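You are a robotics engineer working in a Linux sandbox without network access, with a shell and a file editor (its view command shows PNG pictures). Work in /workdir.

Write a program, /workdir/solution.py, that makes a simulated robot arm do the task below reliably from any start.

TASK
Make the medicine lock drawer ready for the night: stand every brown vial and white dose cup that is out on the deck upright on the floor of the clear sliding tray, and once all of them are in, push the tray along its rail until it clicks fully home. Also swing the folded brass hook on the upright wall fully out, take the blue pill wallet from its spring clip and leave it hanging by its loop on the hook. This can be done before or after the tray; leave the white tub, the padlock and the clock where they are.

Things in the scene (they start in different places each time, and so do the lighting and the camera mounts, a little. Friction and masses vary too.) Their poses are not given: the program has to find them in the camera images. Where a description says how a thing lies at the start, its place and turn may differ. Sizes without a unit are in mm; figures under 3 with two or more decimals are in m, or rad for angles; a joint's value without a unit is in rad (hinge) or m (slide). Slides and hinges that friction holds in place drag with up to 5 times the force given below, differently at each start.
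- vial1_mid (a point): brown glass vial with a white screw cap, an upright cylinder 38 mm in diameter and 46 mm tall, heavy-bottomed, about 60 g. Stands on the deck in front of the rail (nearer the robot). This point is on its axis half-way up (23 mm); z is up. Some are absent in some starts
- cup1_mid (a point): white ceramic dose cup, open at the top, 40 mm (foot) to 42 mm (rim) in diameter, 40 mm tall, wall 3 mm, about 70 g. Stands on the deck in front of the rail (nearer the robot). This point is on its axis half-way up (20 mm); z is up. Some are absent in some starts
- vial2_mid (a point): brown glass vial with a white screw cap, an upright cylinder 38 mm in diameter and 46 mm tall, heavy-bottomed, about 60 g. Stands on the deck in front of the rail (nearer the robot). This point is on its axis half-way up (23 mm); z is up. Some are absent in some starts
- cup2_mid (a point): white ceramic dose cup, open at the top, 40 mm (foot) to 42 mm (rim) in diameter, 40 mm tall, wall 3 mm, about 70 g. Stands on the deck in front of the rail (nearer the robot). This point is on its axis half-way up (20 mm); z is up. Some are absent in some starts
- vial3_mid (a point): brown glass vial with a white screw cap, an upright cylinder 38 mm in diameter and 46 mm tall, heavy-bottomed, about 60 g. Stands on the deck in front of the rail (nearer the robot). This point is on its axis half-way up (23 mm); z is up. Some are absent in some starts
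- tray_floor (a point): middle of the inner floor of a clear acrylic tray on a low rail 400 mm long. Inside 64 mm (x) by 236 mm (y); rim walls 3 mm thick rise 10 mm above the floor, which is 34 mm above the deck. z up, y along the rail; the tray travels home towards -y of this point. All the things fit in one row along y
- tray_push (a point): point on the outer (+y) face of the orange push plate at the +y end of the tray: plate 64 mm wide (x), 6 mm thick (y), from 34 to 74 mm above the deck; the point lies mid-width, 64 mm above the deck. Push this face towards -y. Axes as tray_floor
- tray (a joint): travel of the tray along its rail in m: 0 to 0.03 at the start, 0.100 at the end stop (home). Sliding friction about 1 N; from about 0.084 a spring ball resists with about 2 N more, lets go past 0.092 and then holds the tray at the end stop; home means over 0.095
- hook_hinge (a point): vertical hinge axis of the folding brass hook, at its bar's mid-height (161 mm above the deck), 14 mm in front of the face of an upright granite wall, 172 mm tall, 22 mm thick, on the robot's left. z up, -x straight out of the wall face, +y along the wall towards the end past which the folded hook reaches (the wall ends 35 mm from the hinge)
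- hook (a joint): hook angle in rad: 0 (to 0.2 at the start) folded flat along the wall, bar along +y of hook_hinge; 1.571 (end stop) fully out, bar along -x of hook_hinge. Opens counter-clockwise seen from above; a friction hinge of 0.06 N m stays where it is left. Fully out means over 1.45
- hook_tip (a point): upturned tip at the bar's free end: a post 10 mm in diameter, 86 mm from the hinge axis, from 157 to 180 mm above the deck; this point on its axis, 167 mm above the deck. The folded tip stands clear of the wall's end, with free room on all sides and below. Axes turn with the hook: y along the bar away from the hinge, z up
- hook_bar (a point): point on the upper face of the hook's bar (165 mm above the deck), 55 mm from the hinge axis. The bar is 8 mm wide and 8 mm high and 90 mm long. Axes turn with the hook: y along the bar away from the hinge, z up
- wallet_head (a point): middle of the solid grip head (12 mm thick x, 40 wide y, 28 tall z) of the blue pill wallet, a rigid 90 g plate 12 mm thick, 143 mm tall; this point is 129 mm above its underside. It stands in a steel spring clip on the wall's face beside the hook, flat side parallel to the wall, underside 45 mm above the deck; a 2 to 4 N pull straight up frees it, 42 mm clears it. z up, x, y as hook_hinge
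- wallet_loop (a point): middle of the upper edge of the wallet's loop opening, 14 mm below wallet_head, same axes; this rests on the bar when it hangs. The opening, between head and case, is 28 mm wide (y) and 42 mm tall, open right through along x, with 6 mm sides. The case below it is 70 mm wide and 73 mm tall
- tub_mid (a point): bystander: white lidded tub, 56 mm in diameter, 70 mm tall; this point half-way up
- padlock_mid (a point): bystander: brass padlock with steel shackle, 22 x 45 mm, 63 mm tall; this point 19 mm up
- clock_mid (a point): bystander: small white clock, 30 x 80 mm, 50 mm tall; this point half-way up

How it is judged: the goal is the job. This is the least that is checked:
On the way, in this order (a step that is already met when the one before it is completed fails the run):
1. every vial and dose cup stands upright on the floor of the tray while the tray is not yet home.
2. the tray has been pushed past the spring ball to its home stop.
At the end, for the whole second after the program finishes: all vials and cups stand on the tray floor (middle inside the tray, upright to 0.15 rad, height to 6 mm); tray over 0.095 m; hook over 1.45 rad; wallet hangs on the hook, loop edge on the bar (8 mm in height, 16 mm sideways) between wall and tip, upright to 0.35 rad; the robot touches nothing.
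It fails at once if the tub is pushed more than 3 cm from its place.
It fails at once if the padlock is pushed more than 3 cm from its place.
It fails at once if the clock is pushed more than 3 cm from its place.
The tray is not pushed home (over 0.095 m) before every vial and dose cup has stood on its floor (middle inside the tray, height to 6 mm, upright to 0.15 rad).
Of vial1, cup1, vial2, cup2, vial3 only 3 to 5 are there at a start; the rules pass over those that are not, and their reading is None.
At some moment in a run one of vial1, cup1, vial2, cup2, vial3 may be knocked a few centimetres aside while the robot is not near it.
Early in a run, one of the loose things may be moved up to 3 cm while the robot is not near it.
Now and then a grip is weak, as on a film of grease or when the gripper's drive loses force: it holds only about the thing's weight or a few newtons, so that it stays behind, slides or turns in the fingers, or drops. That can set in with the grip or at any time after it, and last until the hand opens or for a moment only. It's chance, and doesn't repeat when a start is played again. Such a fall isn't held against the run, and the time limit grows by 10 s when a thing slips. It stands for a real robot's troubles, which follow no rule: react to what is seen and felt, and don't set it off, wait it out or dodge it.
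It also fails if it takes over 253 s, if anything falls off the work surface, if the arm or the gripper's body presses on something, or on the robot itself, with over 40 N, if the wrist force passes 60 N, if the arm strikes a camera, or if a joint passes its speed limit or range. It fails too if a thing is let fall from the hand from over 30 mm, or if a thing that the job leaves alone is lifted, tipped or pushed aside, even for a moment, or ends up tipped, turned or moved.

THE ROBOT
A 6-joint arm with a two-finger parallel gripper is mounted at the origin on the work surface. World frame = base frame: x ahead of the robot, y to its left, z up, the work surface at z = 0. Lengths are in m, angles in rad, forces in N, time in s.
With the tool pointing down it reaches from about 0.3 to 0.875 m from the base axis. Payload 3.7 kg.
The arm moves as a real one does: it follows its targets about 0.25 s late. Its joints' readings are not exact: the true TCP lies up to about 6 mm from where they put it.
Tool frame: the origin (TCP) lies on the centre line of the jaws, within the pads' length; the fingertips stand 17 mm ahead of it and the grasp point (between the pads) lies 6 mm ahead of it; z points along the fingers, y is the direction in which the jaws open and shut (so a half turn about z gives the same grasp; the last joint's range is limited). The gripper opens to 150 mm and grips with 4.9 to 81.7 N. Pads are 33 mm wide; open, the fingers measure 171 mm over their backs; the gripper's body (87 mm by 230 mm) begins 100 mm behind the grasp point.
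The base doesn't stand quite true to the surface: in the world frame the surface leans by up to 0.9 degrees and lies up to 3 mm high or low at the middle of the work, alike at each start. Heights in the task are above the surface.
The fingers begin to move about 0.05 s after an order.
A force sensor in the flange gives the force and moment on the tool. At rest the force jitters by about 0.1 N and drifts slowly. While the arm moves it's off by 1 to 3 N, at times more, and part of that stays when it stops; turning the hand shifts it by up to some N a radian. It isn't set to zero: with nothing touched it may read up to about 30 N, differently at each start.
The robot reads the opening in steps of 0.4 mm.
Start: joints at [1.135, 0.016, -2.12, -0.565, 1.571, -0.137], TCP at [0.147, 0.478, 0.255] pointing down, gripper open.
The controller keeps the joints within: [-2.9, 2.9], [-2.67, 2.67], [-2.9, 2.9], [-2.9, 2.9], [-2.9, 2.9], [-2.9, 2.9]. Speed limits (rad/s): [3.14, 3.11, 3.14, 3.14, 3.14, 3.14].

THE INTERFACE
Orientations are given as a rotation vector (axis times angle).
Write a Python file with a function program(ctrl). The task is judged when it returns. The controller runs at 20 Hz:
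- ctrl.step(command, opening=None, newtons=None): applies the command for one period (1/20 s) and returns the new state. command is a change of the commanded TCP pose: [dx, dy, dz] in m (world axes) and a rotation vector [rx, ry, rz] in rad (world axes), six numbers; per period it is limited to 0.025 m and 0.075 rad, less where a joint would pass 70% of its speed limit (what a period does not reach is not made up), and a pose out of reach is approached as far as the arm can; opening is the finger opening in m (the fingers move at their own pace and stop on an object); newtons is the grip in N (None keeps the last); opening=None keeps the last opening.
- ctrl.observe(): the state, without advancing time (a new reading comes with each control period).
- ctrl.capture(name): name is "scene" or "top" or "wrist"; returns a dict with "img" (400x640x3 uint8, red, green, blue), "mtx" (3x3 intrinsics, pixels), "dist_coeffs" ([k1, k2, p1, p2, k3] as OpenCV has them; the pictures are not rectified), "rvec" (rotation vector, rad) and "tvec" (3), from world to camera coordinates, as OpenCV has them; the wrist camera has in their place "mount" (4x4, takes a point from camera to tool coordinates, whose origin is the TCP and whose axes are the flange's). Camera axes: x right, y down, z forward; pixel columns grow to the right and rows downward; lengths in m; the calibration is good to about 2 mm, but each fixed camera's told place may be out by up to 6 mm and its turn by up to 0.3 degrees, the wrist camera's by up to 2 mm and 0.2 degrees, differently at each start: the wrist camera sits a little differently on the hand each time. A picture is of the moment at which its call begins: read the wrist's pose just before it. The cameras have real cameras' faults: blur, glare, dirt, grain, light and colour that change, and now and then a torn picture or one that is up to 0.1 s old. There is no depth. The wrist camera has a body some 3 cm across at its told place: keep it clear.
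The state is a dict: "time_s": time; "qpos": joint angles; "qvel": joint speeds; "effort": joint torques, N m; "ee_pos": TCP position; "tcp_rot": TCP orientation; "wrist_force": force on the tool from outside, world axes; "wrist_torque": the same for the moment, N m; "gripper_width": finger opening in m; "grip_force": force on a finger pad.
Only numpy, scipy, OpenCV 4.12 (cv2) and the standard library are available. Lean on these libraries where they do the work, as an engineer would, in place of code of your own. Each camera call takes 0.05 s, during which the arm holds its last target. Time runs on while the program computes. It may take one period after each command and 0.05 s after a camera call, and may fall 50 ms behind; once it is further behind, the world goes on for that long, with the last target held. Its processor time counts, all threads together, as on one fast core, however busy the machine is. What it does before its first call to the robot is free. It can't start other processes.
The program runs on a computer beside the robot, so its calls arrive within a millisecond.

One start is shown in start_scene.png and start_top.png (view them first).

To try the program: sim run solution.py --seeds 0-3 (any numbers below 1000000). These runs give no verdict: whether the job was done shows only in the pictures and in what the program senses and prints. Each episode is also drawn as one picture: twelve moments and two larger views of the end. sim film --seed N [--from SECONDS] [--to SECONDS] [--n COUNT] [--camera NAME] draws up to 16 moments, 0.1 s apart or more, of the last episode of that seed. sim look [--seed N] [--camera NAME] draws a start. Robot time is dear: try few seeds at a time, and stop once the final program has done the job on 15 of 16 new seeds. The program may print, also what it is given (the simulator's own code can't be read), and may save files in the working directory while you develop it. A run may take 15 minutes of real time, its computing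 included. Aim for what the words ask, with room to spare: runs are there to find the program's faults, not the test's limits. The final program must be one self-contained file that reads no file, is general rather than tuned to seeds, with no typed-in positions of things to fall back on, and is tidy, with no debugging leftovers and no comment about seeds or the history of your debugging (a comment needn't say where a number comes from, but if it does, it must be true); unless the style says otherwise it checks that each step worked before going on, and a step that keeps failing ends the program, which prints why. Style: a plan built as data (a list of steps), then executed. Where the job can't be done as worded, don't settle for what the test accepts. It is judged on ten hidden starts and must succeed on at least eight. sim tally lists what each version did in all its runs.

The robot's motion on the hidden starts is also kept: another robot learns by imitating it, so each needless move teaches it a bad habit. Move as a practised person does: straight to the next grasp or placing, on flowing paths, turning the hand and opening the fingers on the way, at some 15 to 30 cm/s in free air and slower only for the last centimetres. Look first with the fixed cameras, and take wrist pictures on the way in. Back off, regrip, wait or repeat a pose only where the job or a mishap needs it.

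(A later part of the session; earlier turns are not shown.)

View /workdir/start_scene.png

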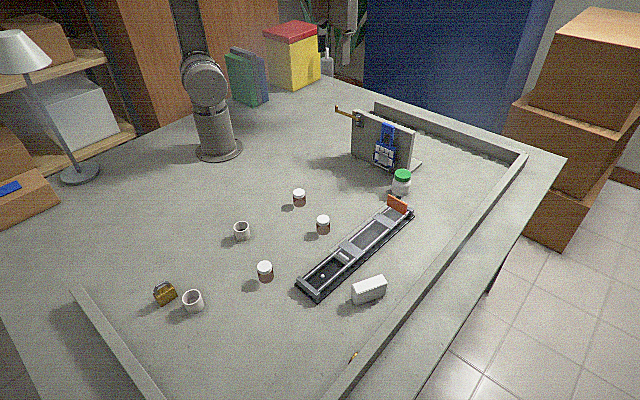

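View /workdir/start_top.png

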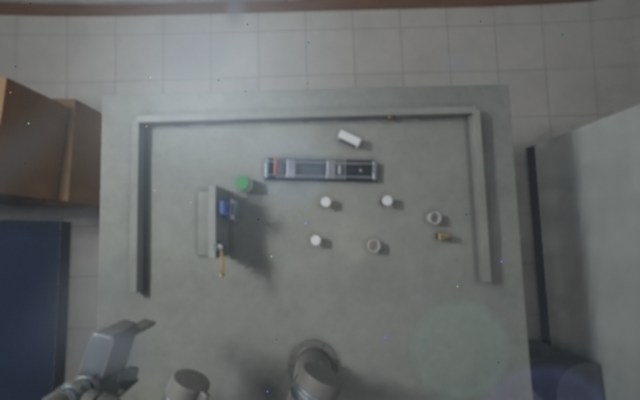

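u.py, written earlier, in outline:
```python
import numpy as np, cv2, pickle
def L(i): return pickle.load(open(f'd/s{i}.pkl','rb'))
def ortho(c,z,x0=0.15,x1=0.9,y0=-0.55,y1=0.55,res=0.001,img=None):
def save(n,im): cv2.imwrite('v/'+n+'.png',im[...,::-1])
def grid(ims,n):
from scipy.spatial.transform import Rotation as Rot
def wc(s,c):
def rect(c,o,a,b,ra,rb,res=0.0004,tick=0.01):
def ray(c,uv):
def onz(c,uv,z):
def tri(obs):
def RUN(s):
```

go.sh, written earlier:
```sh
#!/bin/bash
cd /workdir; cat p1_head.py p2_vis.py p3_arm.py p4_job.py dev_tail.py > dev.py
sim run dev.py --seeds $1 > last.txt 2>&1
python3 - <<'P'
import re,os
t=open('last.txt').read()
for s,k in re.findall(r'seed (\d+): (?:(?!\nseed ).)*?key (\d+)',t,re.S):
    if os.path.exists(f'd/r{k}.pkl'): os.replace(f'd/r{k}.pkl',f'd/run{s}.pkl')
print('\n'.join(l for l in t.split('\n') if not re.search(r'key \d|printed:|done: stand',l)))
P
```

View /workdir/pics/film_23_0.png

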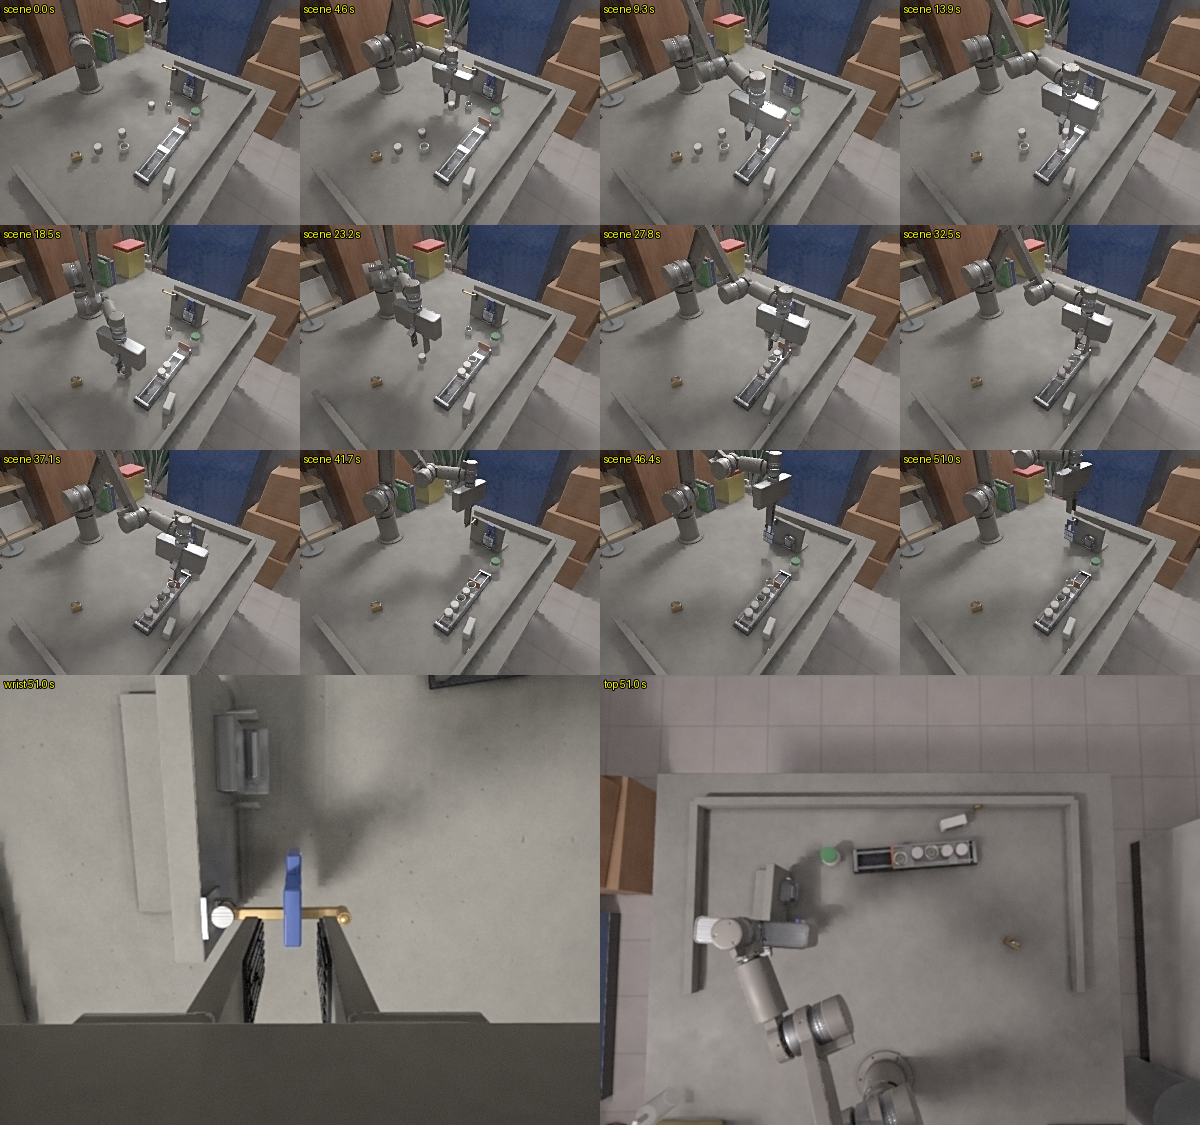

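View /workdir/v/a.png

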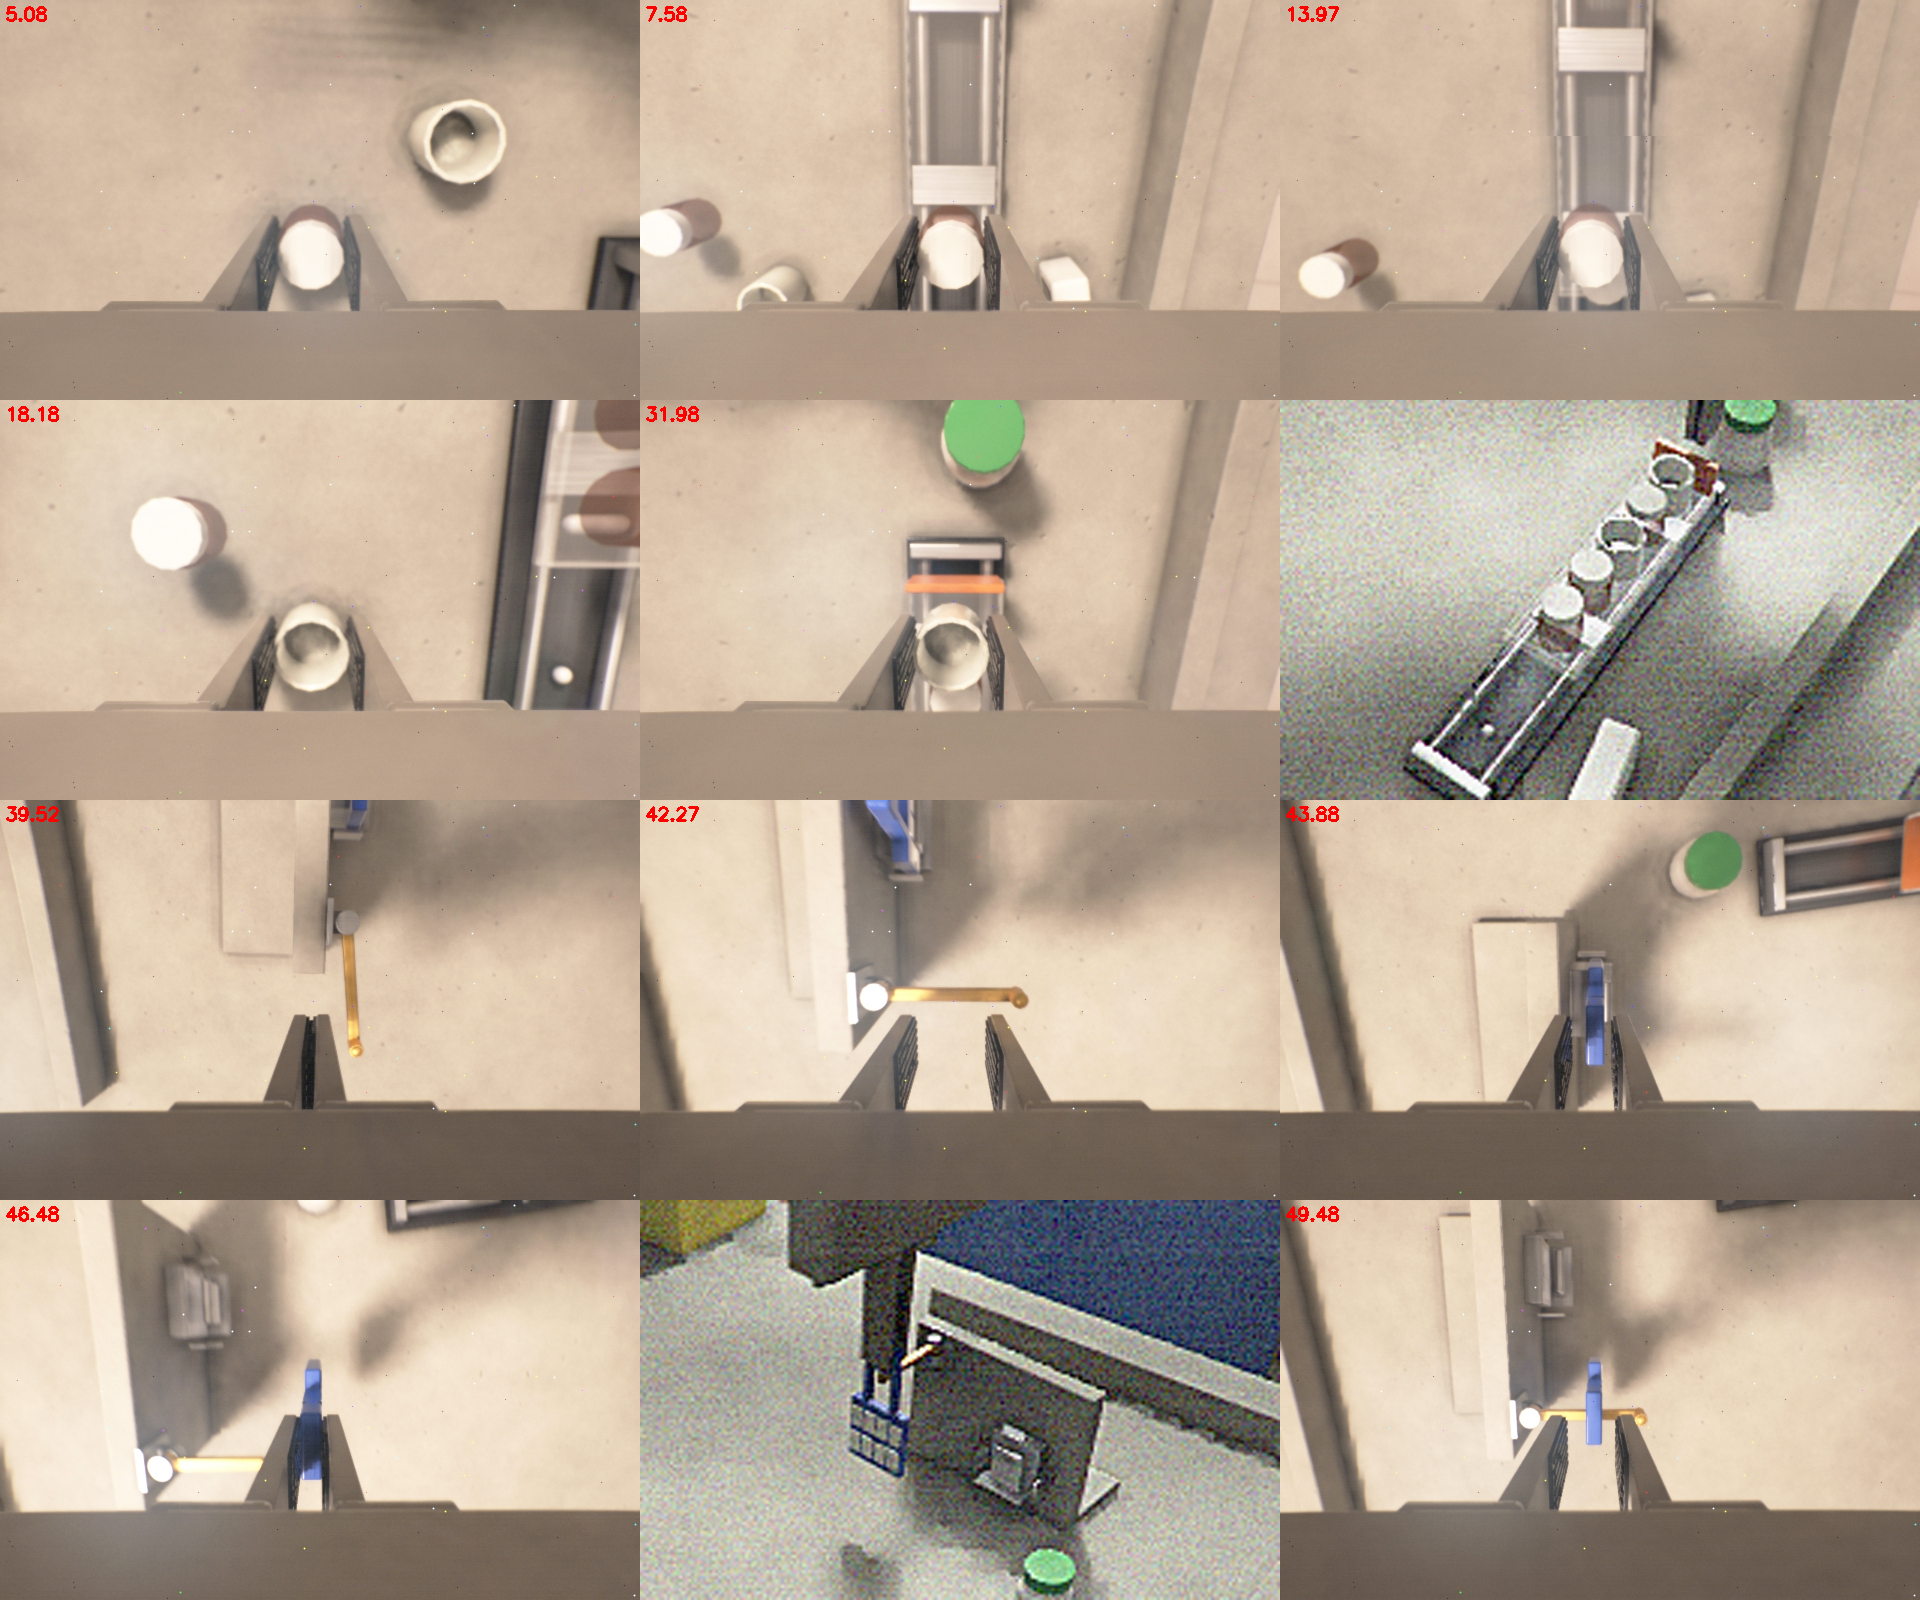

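```bash
cd /workdir; time ./go.sh 1-8 | grep -v "drawn"
```

```text
seed 1: ran (11.12 s, 0.47 s of it while the program computed)
  peaks (forces smoothed over 0.04 s; joint_speed as a share of its limit): {'wrist_N': 6.57, 'joint_speed': 0.24}
    MISHAP 8.1667 the wrist camera does not find the tray
seed 2: ran (47.2 s, 0.95 s of it while the program computed)
  peaks (forces smoothed over 0.04 s; joint_speed as a share of its limit): {'wrist_N': 57.27, 'joint_speed': 0.42}
     32.8 s  done: push the tray home
     38.6 s  done: swing the hook out
     45.7 s  done: hang the wallet
seed 3: ran (11.73 s, 0.73 s of it while the program computed)
  peaks (forces smoothed over 0.04 s; joint_speed as a share of its limit): {'wrist_N': 6.73, 'joint_speed': 0.3}
    MISHAP 8.7833 the wrist camera does not find the tray
seed 4: ran (44.03 s, 1.13 s of it while the program computed)
  peaks (forces smoothed over 0.04 s; joint_speed as a share of its limit): {'wrist_N': 20.68, 'joint_speed': 0.41}
    another vial stands on the deck
    a vial has moved
     29.7 s  done: push the tray home
     35.4 s  done: swing the hook out
     42.6 s  done: hang the wallet
seed 5: ran (11.03 s, 0.33 s of it while the program computed)
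  peaks (forces smoothed over 0.04 s; joint_speed as a share of its limit): {'wrist_N': 6.19, 'joint_speed': 0.24}
    MISHAP 8.0833 the wrist camera does not find the tray
seed 6: ran (10.71 s, 0.16 s of it while the program computed)
  peaks (forces smoothed over 0.04 s; joint_speed as a share of its limit): {'wrist_N': 7.15, 'joint_speed': 0.28}
    MISHAP 7.7583 the wrist camera does not find the tray
seed 7: ran (26.42 s, 0.38 s of it while the program computed)
  peaks (forces smoothed over 0.04 s; joint_speed as a share of its limit): {'wrist_N': 13.51, 'joint_speed': 0.28}
    another vial stands on the deck
    a vial has moved
    MISHAP 23.475 the wrist camera does not find the tray
seed 8: ran (35.76 s, 0.41 s of it while the program computed)
  peaks (forces smoothed over 0.04 s; joint_speed as a share of its limit): {'wrist_N': 54.11, 'joint_speed': 0.45}
     22.0 s  done: push the tray home
     27.1 s  done: swing the hook out
     34.3 s  done: hang the wallet
8 run


real	2m51.106s
user	0m0.074s
sys	0m0.012s
```

```bash
cd /workdir; python3 -c "
from u import *
for s in (1,3,5,6):
    print(s,*[o for o in RUN(s)['out'] if 'n122' in o or 'survey' in o],sep='\n')
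for s in (2,4,7,8):
    r=RUN(s)
    print(s,*[o for o in r['out'] if 'sight' not in o and 'held' not in o and 'G hook' not in o],sep='\n')
    F=np.array([st['wrist_force'] for st,_,_ in r['steps']]);T=np.array([st['time_s'] for st,_,_ in r['steps']])
    from scipy.ndimage import median_filter
    d=np.linalg.norm(F-median_filter(F,(31,1)),axis=1); print([(round(float(t),2),int(x)) for t,x in zip(T,d) if x>15])
"
```

```text
1
DBG survey [ 0.7012 -0.1499  0.034  -0.0334] 0.07665263649853211 [0.4397 0.2972 0.161  1.8561] [('vial', array([ 0.5329, -0.2163,  0.    ]), 0.95), ('vial', array([0.5067, 0.0787, 0.    ]), 0.94), ('vial', array([ 0.3789, -0.2752,  0.    ]), 0.88), ('cup', array([ 0.5606, -0.2853,  0.    ]), 0.82), ('cup', array([ 0.548 , -0.0627,  0.    ]), 0.75)]
DBG sight 6.67 n122 [ 704.4123 -159.3914   34.       -0.0334] 0.87 v0.27 [ 0.6431 -0.1474  0.1254]
3
DBG survey [ 0.6634 -0.018   0.034  -0.0071] 0.08486772504376132 [0.481  0.2761 0.161  1.7216] [('vial', array([ 0.5469, -0.3712,  0.    ]), 0.97), ('vial', array([0.5616, 0.0207, 0.    ]), 0.93), ('vial', array([ 0.4139, -0.2303,  0.    ]), 0.92), ('cup', array([ 0.4723, -0.1727,  0.    ]), 0.85), ('cup', array([0.4916, 0.0092, 0.    ]), 0.78)]
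DBG sight 7.28 n122 [674.8857 -15.2392  34.      -0.0071] 0.82 v0.27 [ 0.5623 -0.1618  0.1256]
DBG sight 7.43 n122 [667.2057 -19.0792  34.      -0.0071] 0.76 v0.24 [ 0.5975 -0.1447  0.1257]
5
DBG survey [ 0.6908 -0.153   0.034  -0.0144] 0.07241508877277474 [0.424  0.3252 0.161  1.5551] [('vial', array([0.485, 0.142, 0.   ]), 0.94), ('cup', array([ 0.5107, -0.1564,  0.    ]), 0.86), ('cup', array([0.4851, 0.006 , 0.    ]), 0.77)]
DBG sight 6.58 n122 [ 692.8077 -157.8571   34.       -0.0144] 0.92 v0.27 [ 0.6407 -0.1474  0.1254]
6
DBG survey [ 0.669  -0.2267  0.034  -0.0926] 0.07326133734778341 [0.4783 0.1929 0.161  1.6683] [('vial', array([ 0.4925, -0.0516,  0.    ]), 0.96), ('vial', array([0.4851, 0.0857, 0.    ]), 0.94), ('vial', array([0.533 , 0.0391, 0.    ]), 0.93), ('cup', array([ 0.5838, -0.2147,  0.    ]), 0.84), ('cup', array([ 0.4211, -0.1494,  0.    ]), 0.79)]
DBG sight 6.26 n122 [ 671.5067 -232.9742   34.       -0.0926] 0.81 v0.27 [ 0.6193 -0.2193  0.1255]
2
DBG survey [ 0.6788 -0.178   0.034  -0.0151] 0.08244687940199638 [0.4749 0.3021 0.161  1.5068] [('vial', array([0.5495, 0.004 , 0.    ]), 0.95), ('vial', array([ 0.4341, -0.2243,  0.    ]), 0.95), ('vial', array([ 0.5802, -0.0865,  0.    ]), 0.93), ('cup', array([ 0.536 , -0.2279,  0.    ]), 0.9), ('cup', array([0.4507, 0.0795, 0.    ]), 0.87)]
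DBG grip 4.7917 0.041234 [0.4539 0.0733 0.034 ] [0.453  0.0724 0.    ]
DBG inhand -0.0013067312980295305 -0.00010367995308447909 0.8230947256088257 [0.     0.0001 0.    ]
DBG put 8.4417 [ 0.0009 -0.0901  0.0337] [-0.5468  0.0302  4.3601]
  8.6 s  done: stand a cup in the tray
DBG grip 11.0417 0.040845 [ 0.5363 -0.2355  0.0341] [ 0.5354 -0.2357  0.    ]
DBG inhand -0.00021343151553956542 0.0008973490923364627 0.8653760552406311 [0.     0.0001 0.    ]
DBG put 13.4417 [ 0.0006 -0.0455  0.0339] [-2.0303  0.353   6.4389]
 13.6 s  done: stand a cup in the tray
DBG grip 16.2917 0.037733 [ 0.4349 -0.2314  0.0339] [ 0.4341 -0.2315  0.    ]
DBG inhand 0.0006520587809189734 -0.0009070419605229765 0.9632095098495483 [0.     0.0001 0.    ]
DBG put 18.9417 [0.0002 0.0003 0.037 ] [-1.8468  0.8158 13.452 ]
 19.1 s  done: stand a vial in the tray
DBG grip 21.3917 0.037733 [ 0.5828 -0.0937  0.0339] [ 0.582  -0.0942  0.    ]
DBG inhand 0.0006412889254672671 0.00043440333899587497 0.9864895939826965 [0.     0.0001 0.    ]
DBG put 23.7417 [0.0006 0.0457 0.0337] [-0.7964  0.4659  6.2485]
 23.9 s  done: stand a vial in the tray
DBG grip 26.475 0.037733 [ 0.553  -0.0033  0.0339] [ 0.5522 -0.0042  0.    ]
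DBG inhand 0.0007439120132172648 -0.0016112674750536043 0.9783449769020081 [0.     0.0001 0.    ]
DBG put 29.025 [0.0008 0.0916 0.0337] [-1.7065 -0.0245  5.6708]
 29.2 s  done: stand a vial in the tray
DBG tray [('cup', array([ 0.   , -0.084,  0.   ]), 0.6145447492599487), ('vial', array([0. , 0.1, 0. ]), 0.5788335800170898)]
DBG push True 0.0035344884112814973 32.825
 32.8 s  done: push the tray home
DBG swing True [ 0.0001 -0.0015  0.0003] 38.025
 38.6 s  done: swing the hook out
DBG wallet 40.925 0.012059 [-0.0077 -0.122   0.0293] [-1.0933 -1.3984  2.1138]
DBG hang True 0.0014334053497205845 44.725
DBG hung (array([0.4742, 0.2469, 0.193 , 1.4932]), 0.9439051151275635)
 45.7 s  done: hang the wallet
[(32.92, 16), (32.98, 16), (38.08, 20), (38.12, 52), (38.17, 48)]
4
DBG survey [ 0.6981 -0.0843  0.034  -0.0134] 0.07984705173349954 [0.3903 0.3516 0.161  1.5433] [('vial', array([ 0.3991, -0.3063,  0.    ]), 0.96), ('vial', array([ 0.5168, -0.0319,  0.    ]), 0.94), ('cup', array([ 0.5218, -0.11  ,  0.    ]), 0.84), ('cup', array([ 0.4424, -0.0589,  0.    ]), 0.83)]
DBG grip 4.9917 0.040845 [ 0.4521 -0.0626  0.0339] [ 0.4512 -0.0629  0.    ]
DBG inhand -0.0006632331337922039 -0.000877233455578454 0.579252302646637 [0.    0.003 0.   ]
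DBG put 7.9917 [ 0.0007 -0.091   0.0336] [-1.6113  0.6777  5.5532]
another vial stands on the deck
  8.2 s  done: stand a cup in the tray
DBG grip 11.65 0.037733 [ 0.4063 -0.3103  0.0338] [ 0.4056 -0.3107  0.    ]
DBG inhand -0.00042700341734970565 -0.0007523486203633219 0.28949394822120667 [0.    0.003 0.   ]
DBG put 14.95 [ 0.001  -0.0457  0.0334] [-0.4401  0.3228  1.9926]
a vial has moved
 15.2 s  done: stand a vial in the tray
DBG grip 17.7417 0.041623 [ 0.5286 -0.1146  0.0341] [ 0.528  -0.1147  0.    ]
DBG inhand -0.00014025502078315072 -0.0006983765778626299 0.5804670453071594 [0.    0.003 0.   ]
DBG put 20.3417 [0.0007 0.0465 0.0339] [-1.603  -0.0643  6.4653]
 20.5 s  done: stand a cup in the tray
DBG grip 23.1167 0.037733 [ 0.5273 -0.0368  0.034 ] [ 0.5264 -0.0372  0.    ]
DBG inhand 0.0003769329991972974 -0.0032842662949146384 0.6417686343193054 [0.    0.003 0.   ]
DBG put 25.7167 [0.0006 0.0921 0.0337] [-0.4874  0.2129  5.6288]
 25.9 s  done: stand a vial in the tray
DBG tray [('vial', array([-0.006,  0.096,  0.   ]), 0.877936065196991), ('vial', array([-0.004, -0.042,  0.   ]), 0.8525444269180298), ('cup', array([-0.006,  0.052,  0.   ]), 0.7679634690284729), ('cup', array([-0.006, -0.088,  0.   ]), 0.723869264125824)]
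DBG push True 0.0024551277234977076 29.6833
 29.7 s  done: push the tray home
DBG swing True [0.0009 0.0003 0.0004] 34.8583
 35.4 s  done: swing the hook out
DBG wallet 37.7583 0.012059 [-0.0073 -0.1198  0.0294] [ 0.3371  1.4075 -0.3674]
DBG hang True 0.0014403406184482215 41.5583
DBG hung (array([0.3982, 0.2948, 0.193 , 1.5425]), 0.9383818507194519)
 42.6 s  done: hang the wallet
[(29.78, 15), (34.86, 15), (34.91, 23)]
7
DBG survey [ 0.6171 -0.1619  0.034  -0.0475] 0.08936749017987189 [0.5112 0.3125 0.161  1.6034] [('vial', array([ 0.4868, -0.0376,  0.    ]), 0.96), ('vial', array([ 0.4327, -0.0811,  0.    ]), 0.95), ('cup', array([ 0.4293, -0.3632,  0.    ]), 0.9), ('cup', array([ 0.4959, -0.1842,  0.    ]), 0.87)]
DBG grip 4.7667 0.037733 [ 0.4377 -0.0897  0.0339] [ 0.4368 -0.09    0.    ]
DBG inhand -0.0005000021879475777 -0.0009188147983553719 0.5833451747894287 [0. 0. 0.]
DBG put 7.3667 [-0.0003 -0.0907  0.0383] [-3.0626  1.8277  6.5767]
  7.6 s  done: stand a vial in the tray
DBG grip 10.6667 0.040456000000000006 [ 0.4281 -0.3694  0.034 ] [ 0.4275 -0.3695  0.    ]
DBG inhand -7.242299112082344e-05 -0.0007484331415853238 0.5171794295310974 [0. 0. 0.]
DBG put 13.4667 [ 0.0005 -0.0457  0.0336] [-1.337   0.8697  6.804 ]
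another vial stands on the deck
 13.7 s  done: stand a cup in the tray
DBG grip 15.975 0.041623 [ 0.4967 -0.1897  0.0339] [ 0.4959 -0.1899  0.    ]
DBG inhand -0.00023776412431960887 -0.0008975296293951572 0.47636333107948303 [0. 0. 0.]
DBG put 18.475 [0.0008 0.0465 0.0337] [-1.09    0.1559  4.8528]
a vial has moved
 18.7 s  done: stand a cup in the tray
DBG grip 20.975 0.037733 [ 0.4911 -0.0433  0.0339] [ 0.4903 -0.0436  0.    ]
DBG inhand -0.00041487130385927176 -0.0008712463373845603 0.5667160749435425 [0. 0. 0.]
MISHAP 23.475 the wrist camera does not find the tray
[(7.42, 15)]
8
DBG survey [ 0.5732 -0.1628  0.034  -0.0647] 0.09987922527234801 [0.4999 0.2269 0.161  1.7719] [('vial', array([ 0.4256, -0.2434,  0.    ]), 0.95), ('vial', array([ 0.4809, -0.0085,  0.    ]), 0.92), ('cup', array([ 0.4609, -0.3179,  0.    ]), 0.84), ('vial', array([ 0.467 , -0.2241,  0.    ]), 0.52)]
DBG grip 5.3167 0.037733 [ 0.4158 -0.2445  0.0339] [ 0.4152 -0.2444  0.    ]
DBG inhand 0.0019556698036854443 -0.0014640251028936093 0.9695485234260559 [0.     0.0014 0.    ]
DBG put 7.7667 [ 0.0005 -0.0933  0.0337] [-0.6565  0.8201  6.8904]
  8.0 s  done: stand a vial in the tray
DBG grip 10.5167 0.041623 [ 0.4519 -0.3191  0.034 ] [ 0.4512 -0.319   0.    ]
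DBG inhand 0.0008004642971684274 5.213901367778921e-05 0.7730919122695923 [0.     0.0014 0.    ]
DBG put 13.1167 [ 0.0007 -0.0006  0.0338] [-2.2559  1.0573  7.6253]
 13.3 s  done: stand a cup in the tray
DBG grip 15.7667 0.037733 [ 0.4736 -0.0034  0.0339] [ 0.4728 -0.0042  0.    ]
DBG inhand 0.0008822486078476576 0.0010769001096419455 0.9545026421546936 [0.     0.0014 0.    ]
DBG put 18.1667 [0.0006 0.0916 0.0337] [-1.0607  0.24    7.6949]
 18.4 s  done: stand a vial in the tray
DBG tray [('vial', array([0.01 , 0.088, 0.   ]), 0.8963340520858765), ('vial', array([ 0.01 , -0.092,  0.   ]), 0.8959159851074219), ('cup', array([ 0.01 , -0.002,  0.   ]), 0.789671778678894), ('vial', array([ 0.04 , -0.026,  0.   ]), 0.6265606880187988)]
DBG push True 0.005637511910270815 22.0167
 22.0 s  done: push the tray home
DBG swing True [ 0.0008 -0.0004  0.0002] 26.5667
 27.1 s  done: swing the hook out
DBG wallet 29.4667 0.012059 [-0.0076 -0.1211  0.0293] [-0.5552 -0.7358  0.6831]
DBG hang True 0.0013947027531795164 33.2667
DBG hung (array([0.5083, 0.1811, 0.193 , 1.7911]), 0.9386706948280334)
 34.3 s  done: hang the wallet
[(22.02, 16), (22.07, 19), (22.12, 21), (22.17, 21), (26.62, 25), (26.67, 37), (26.72, 53), (26.77, 33)]
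```

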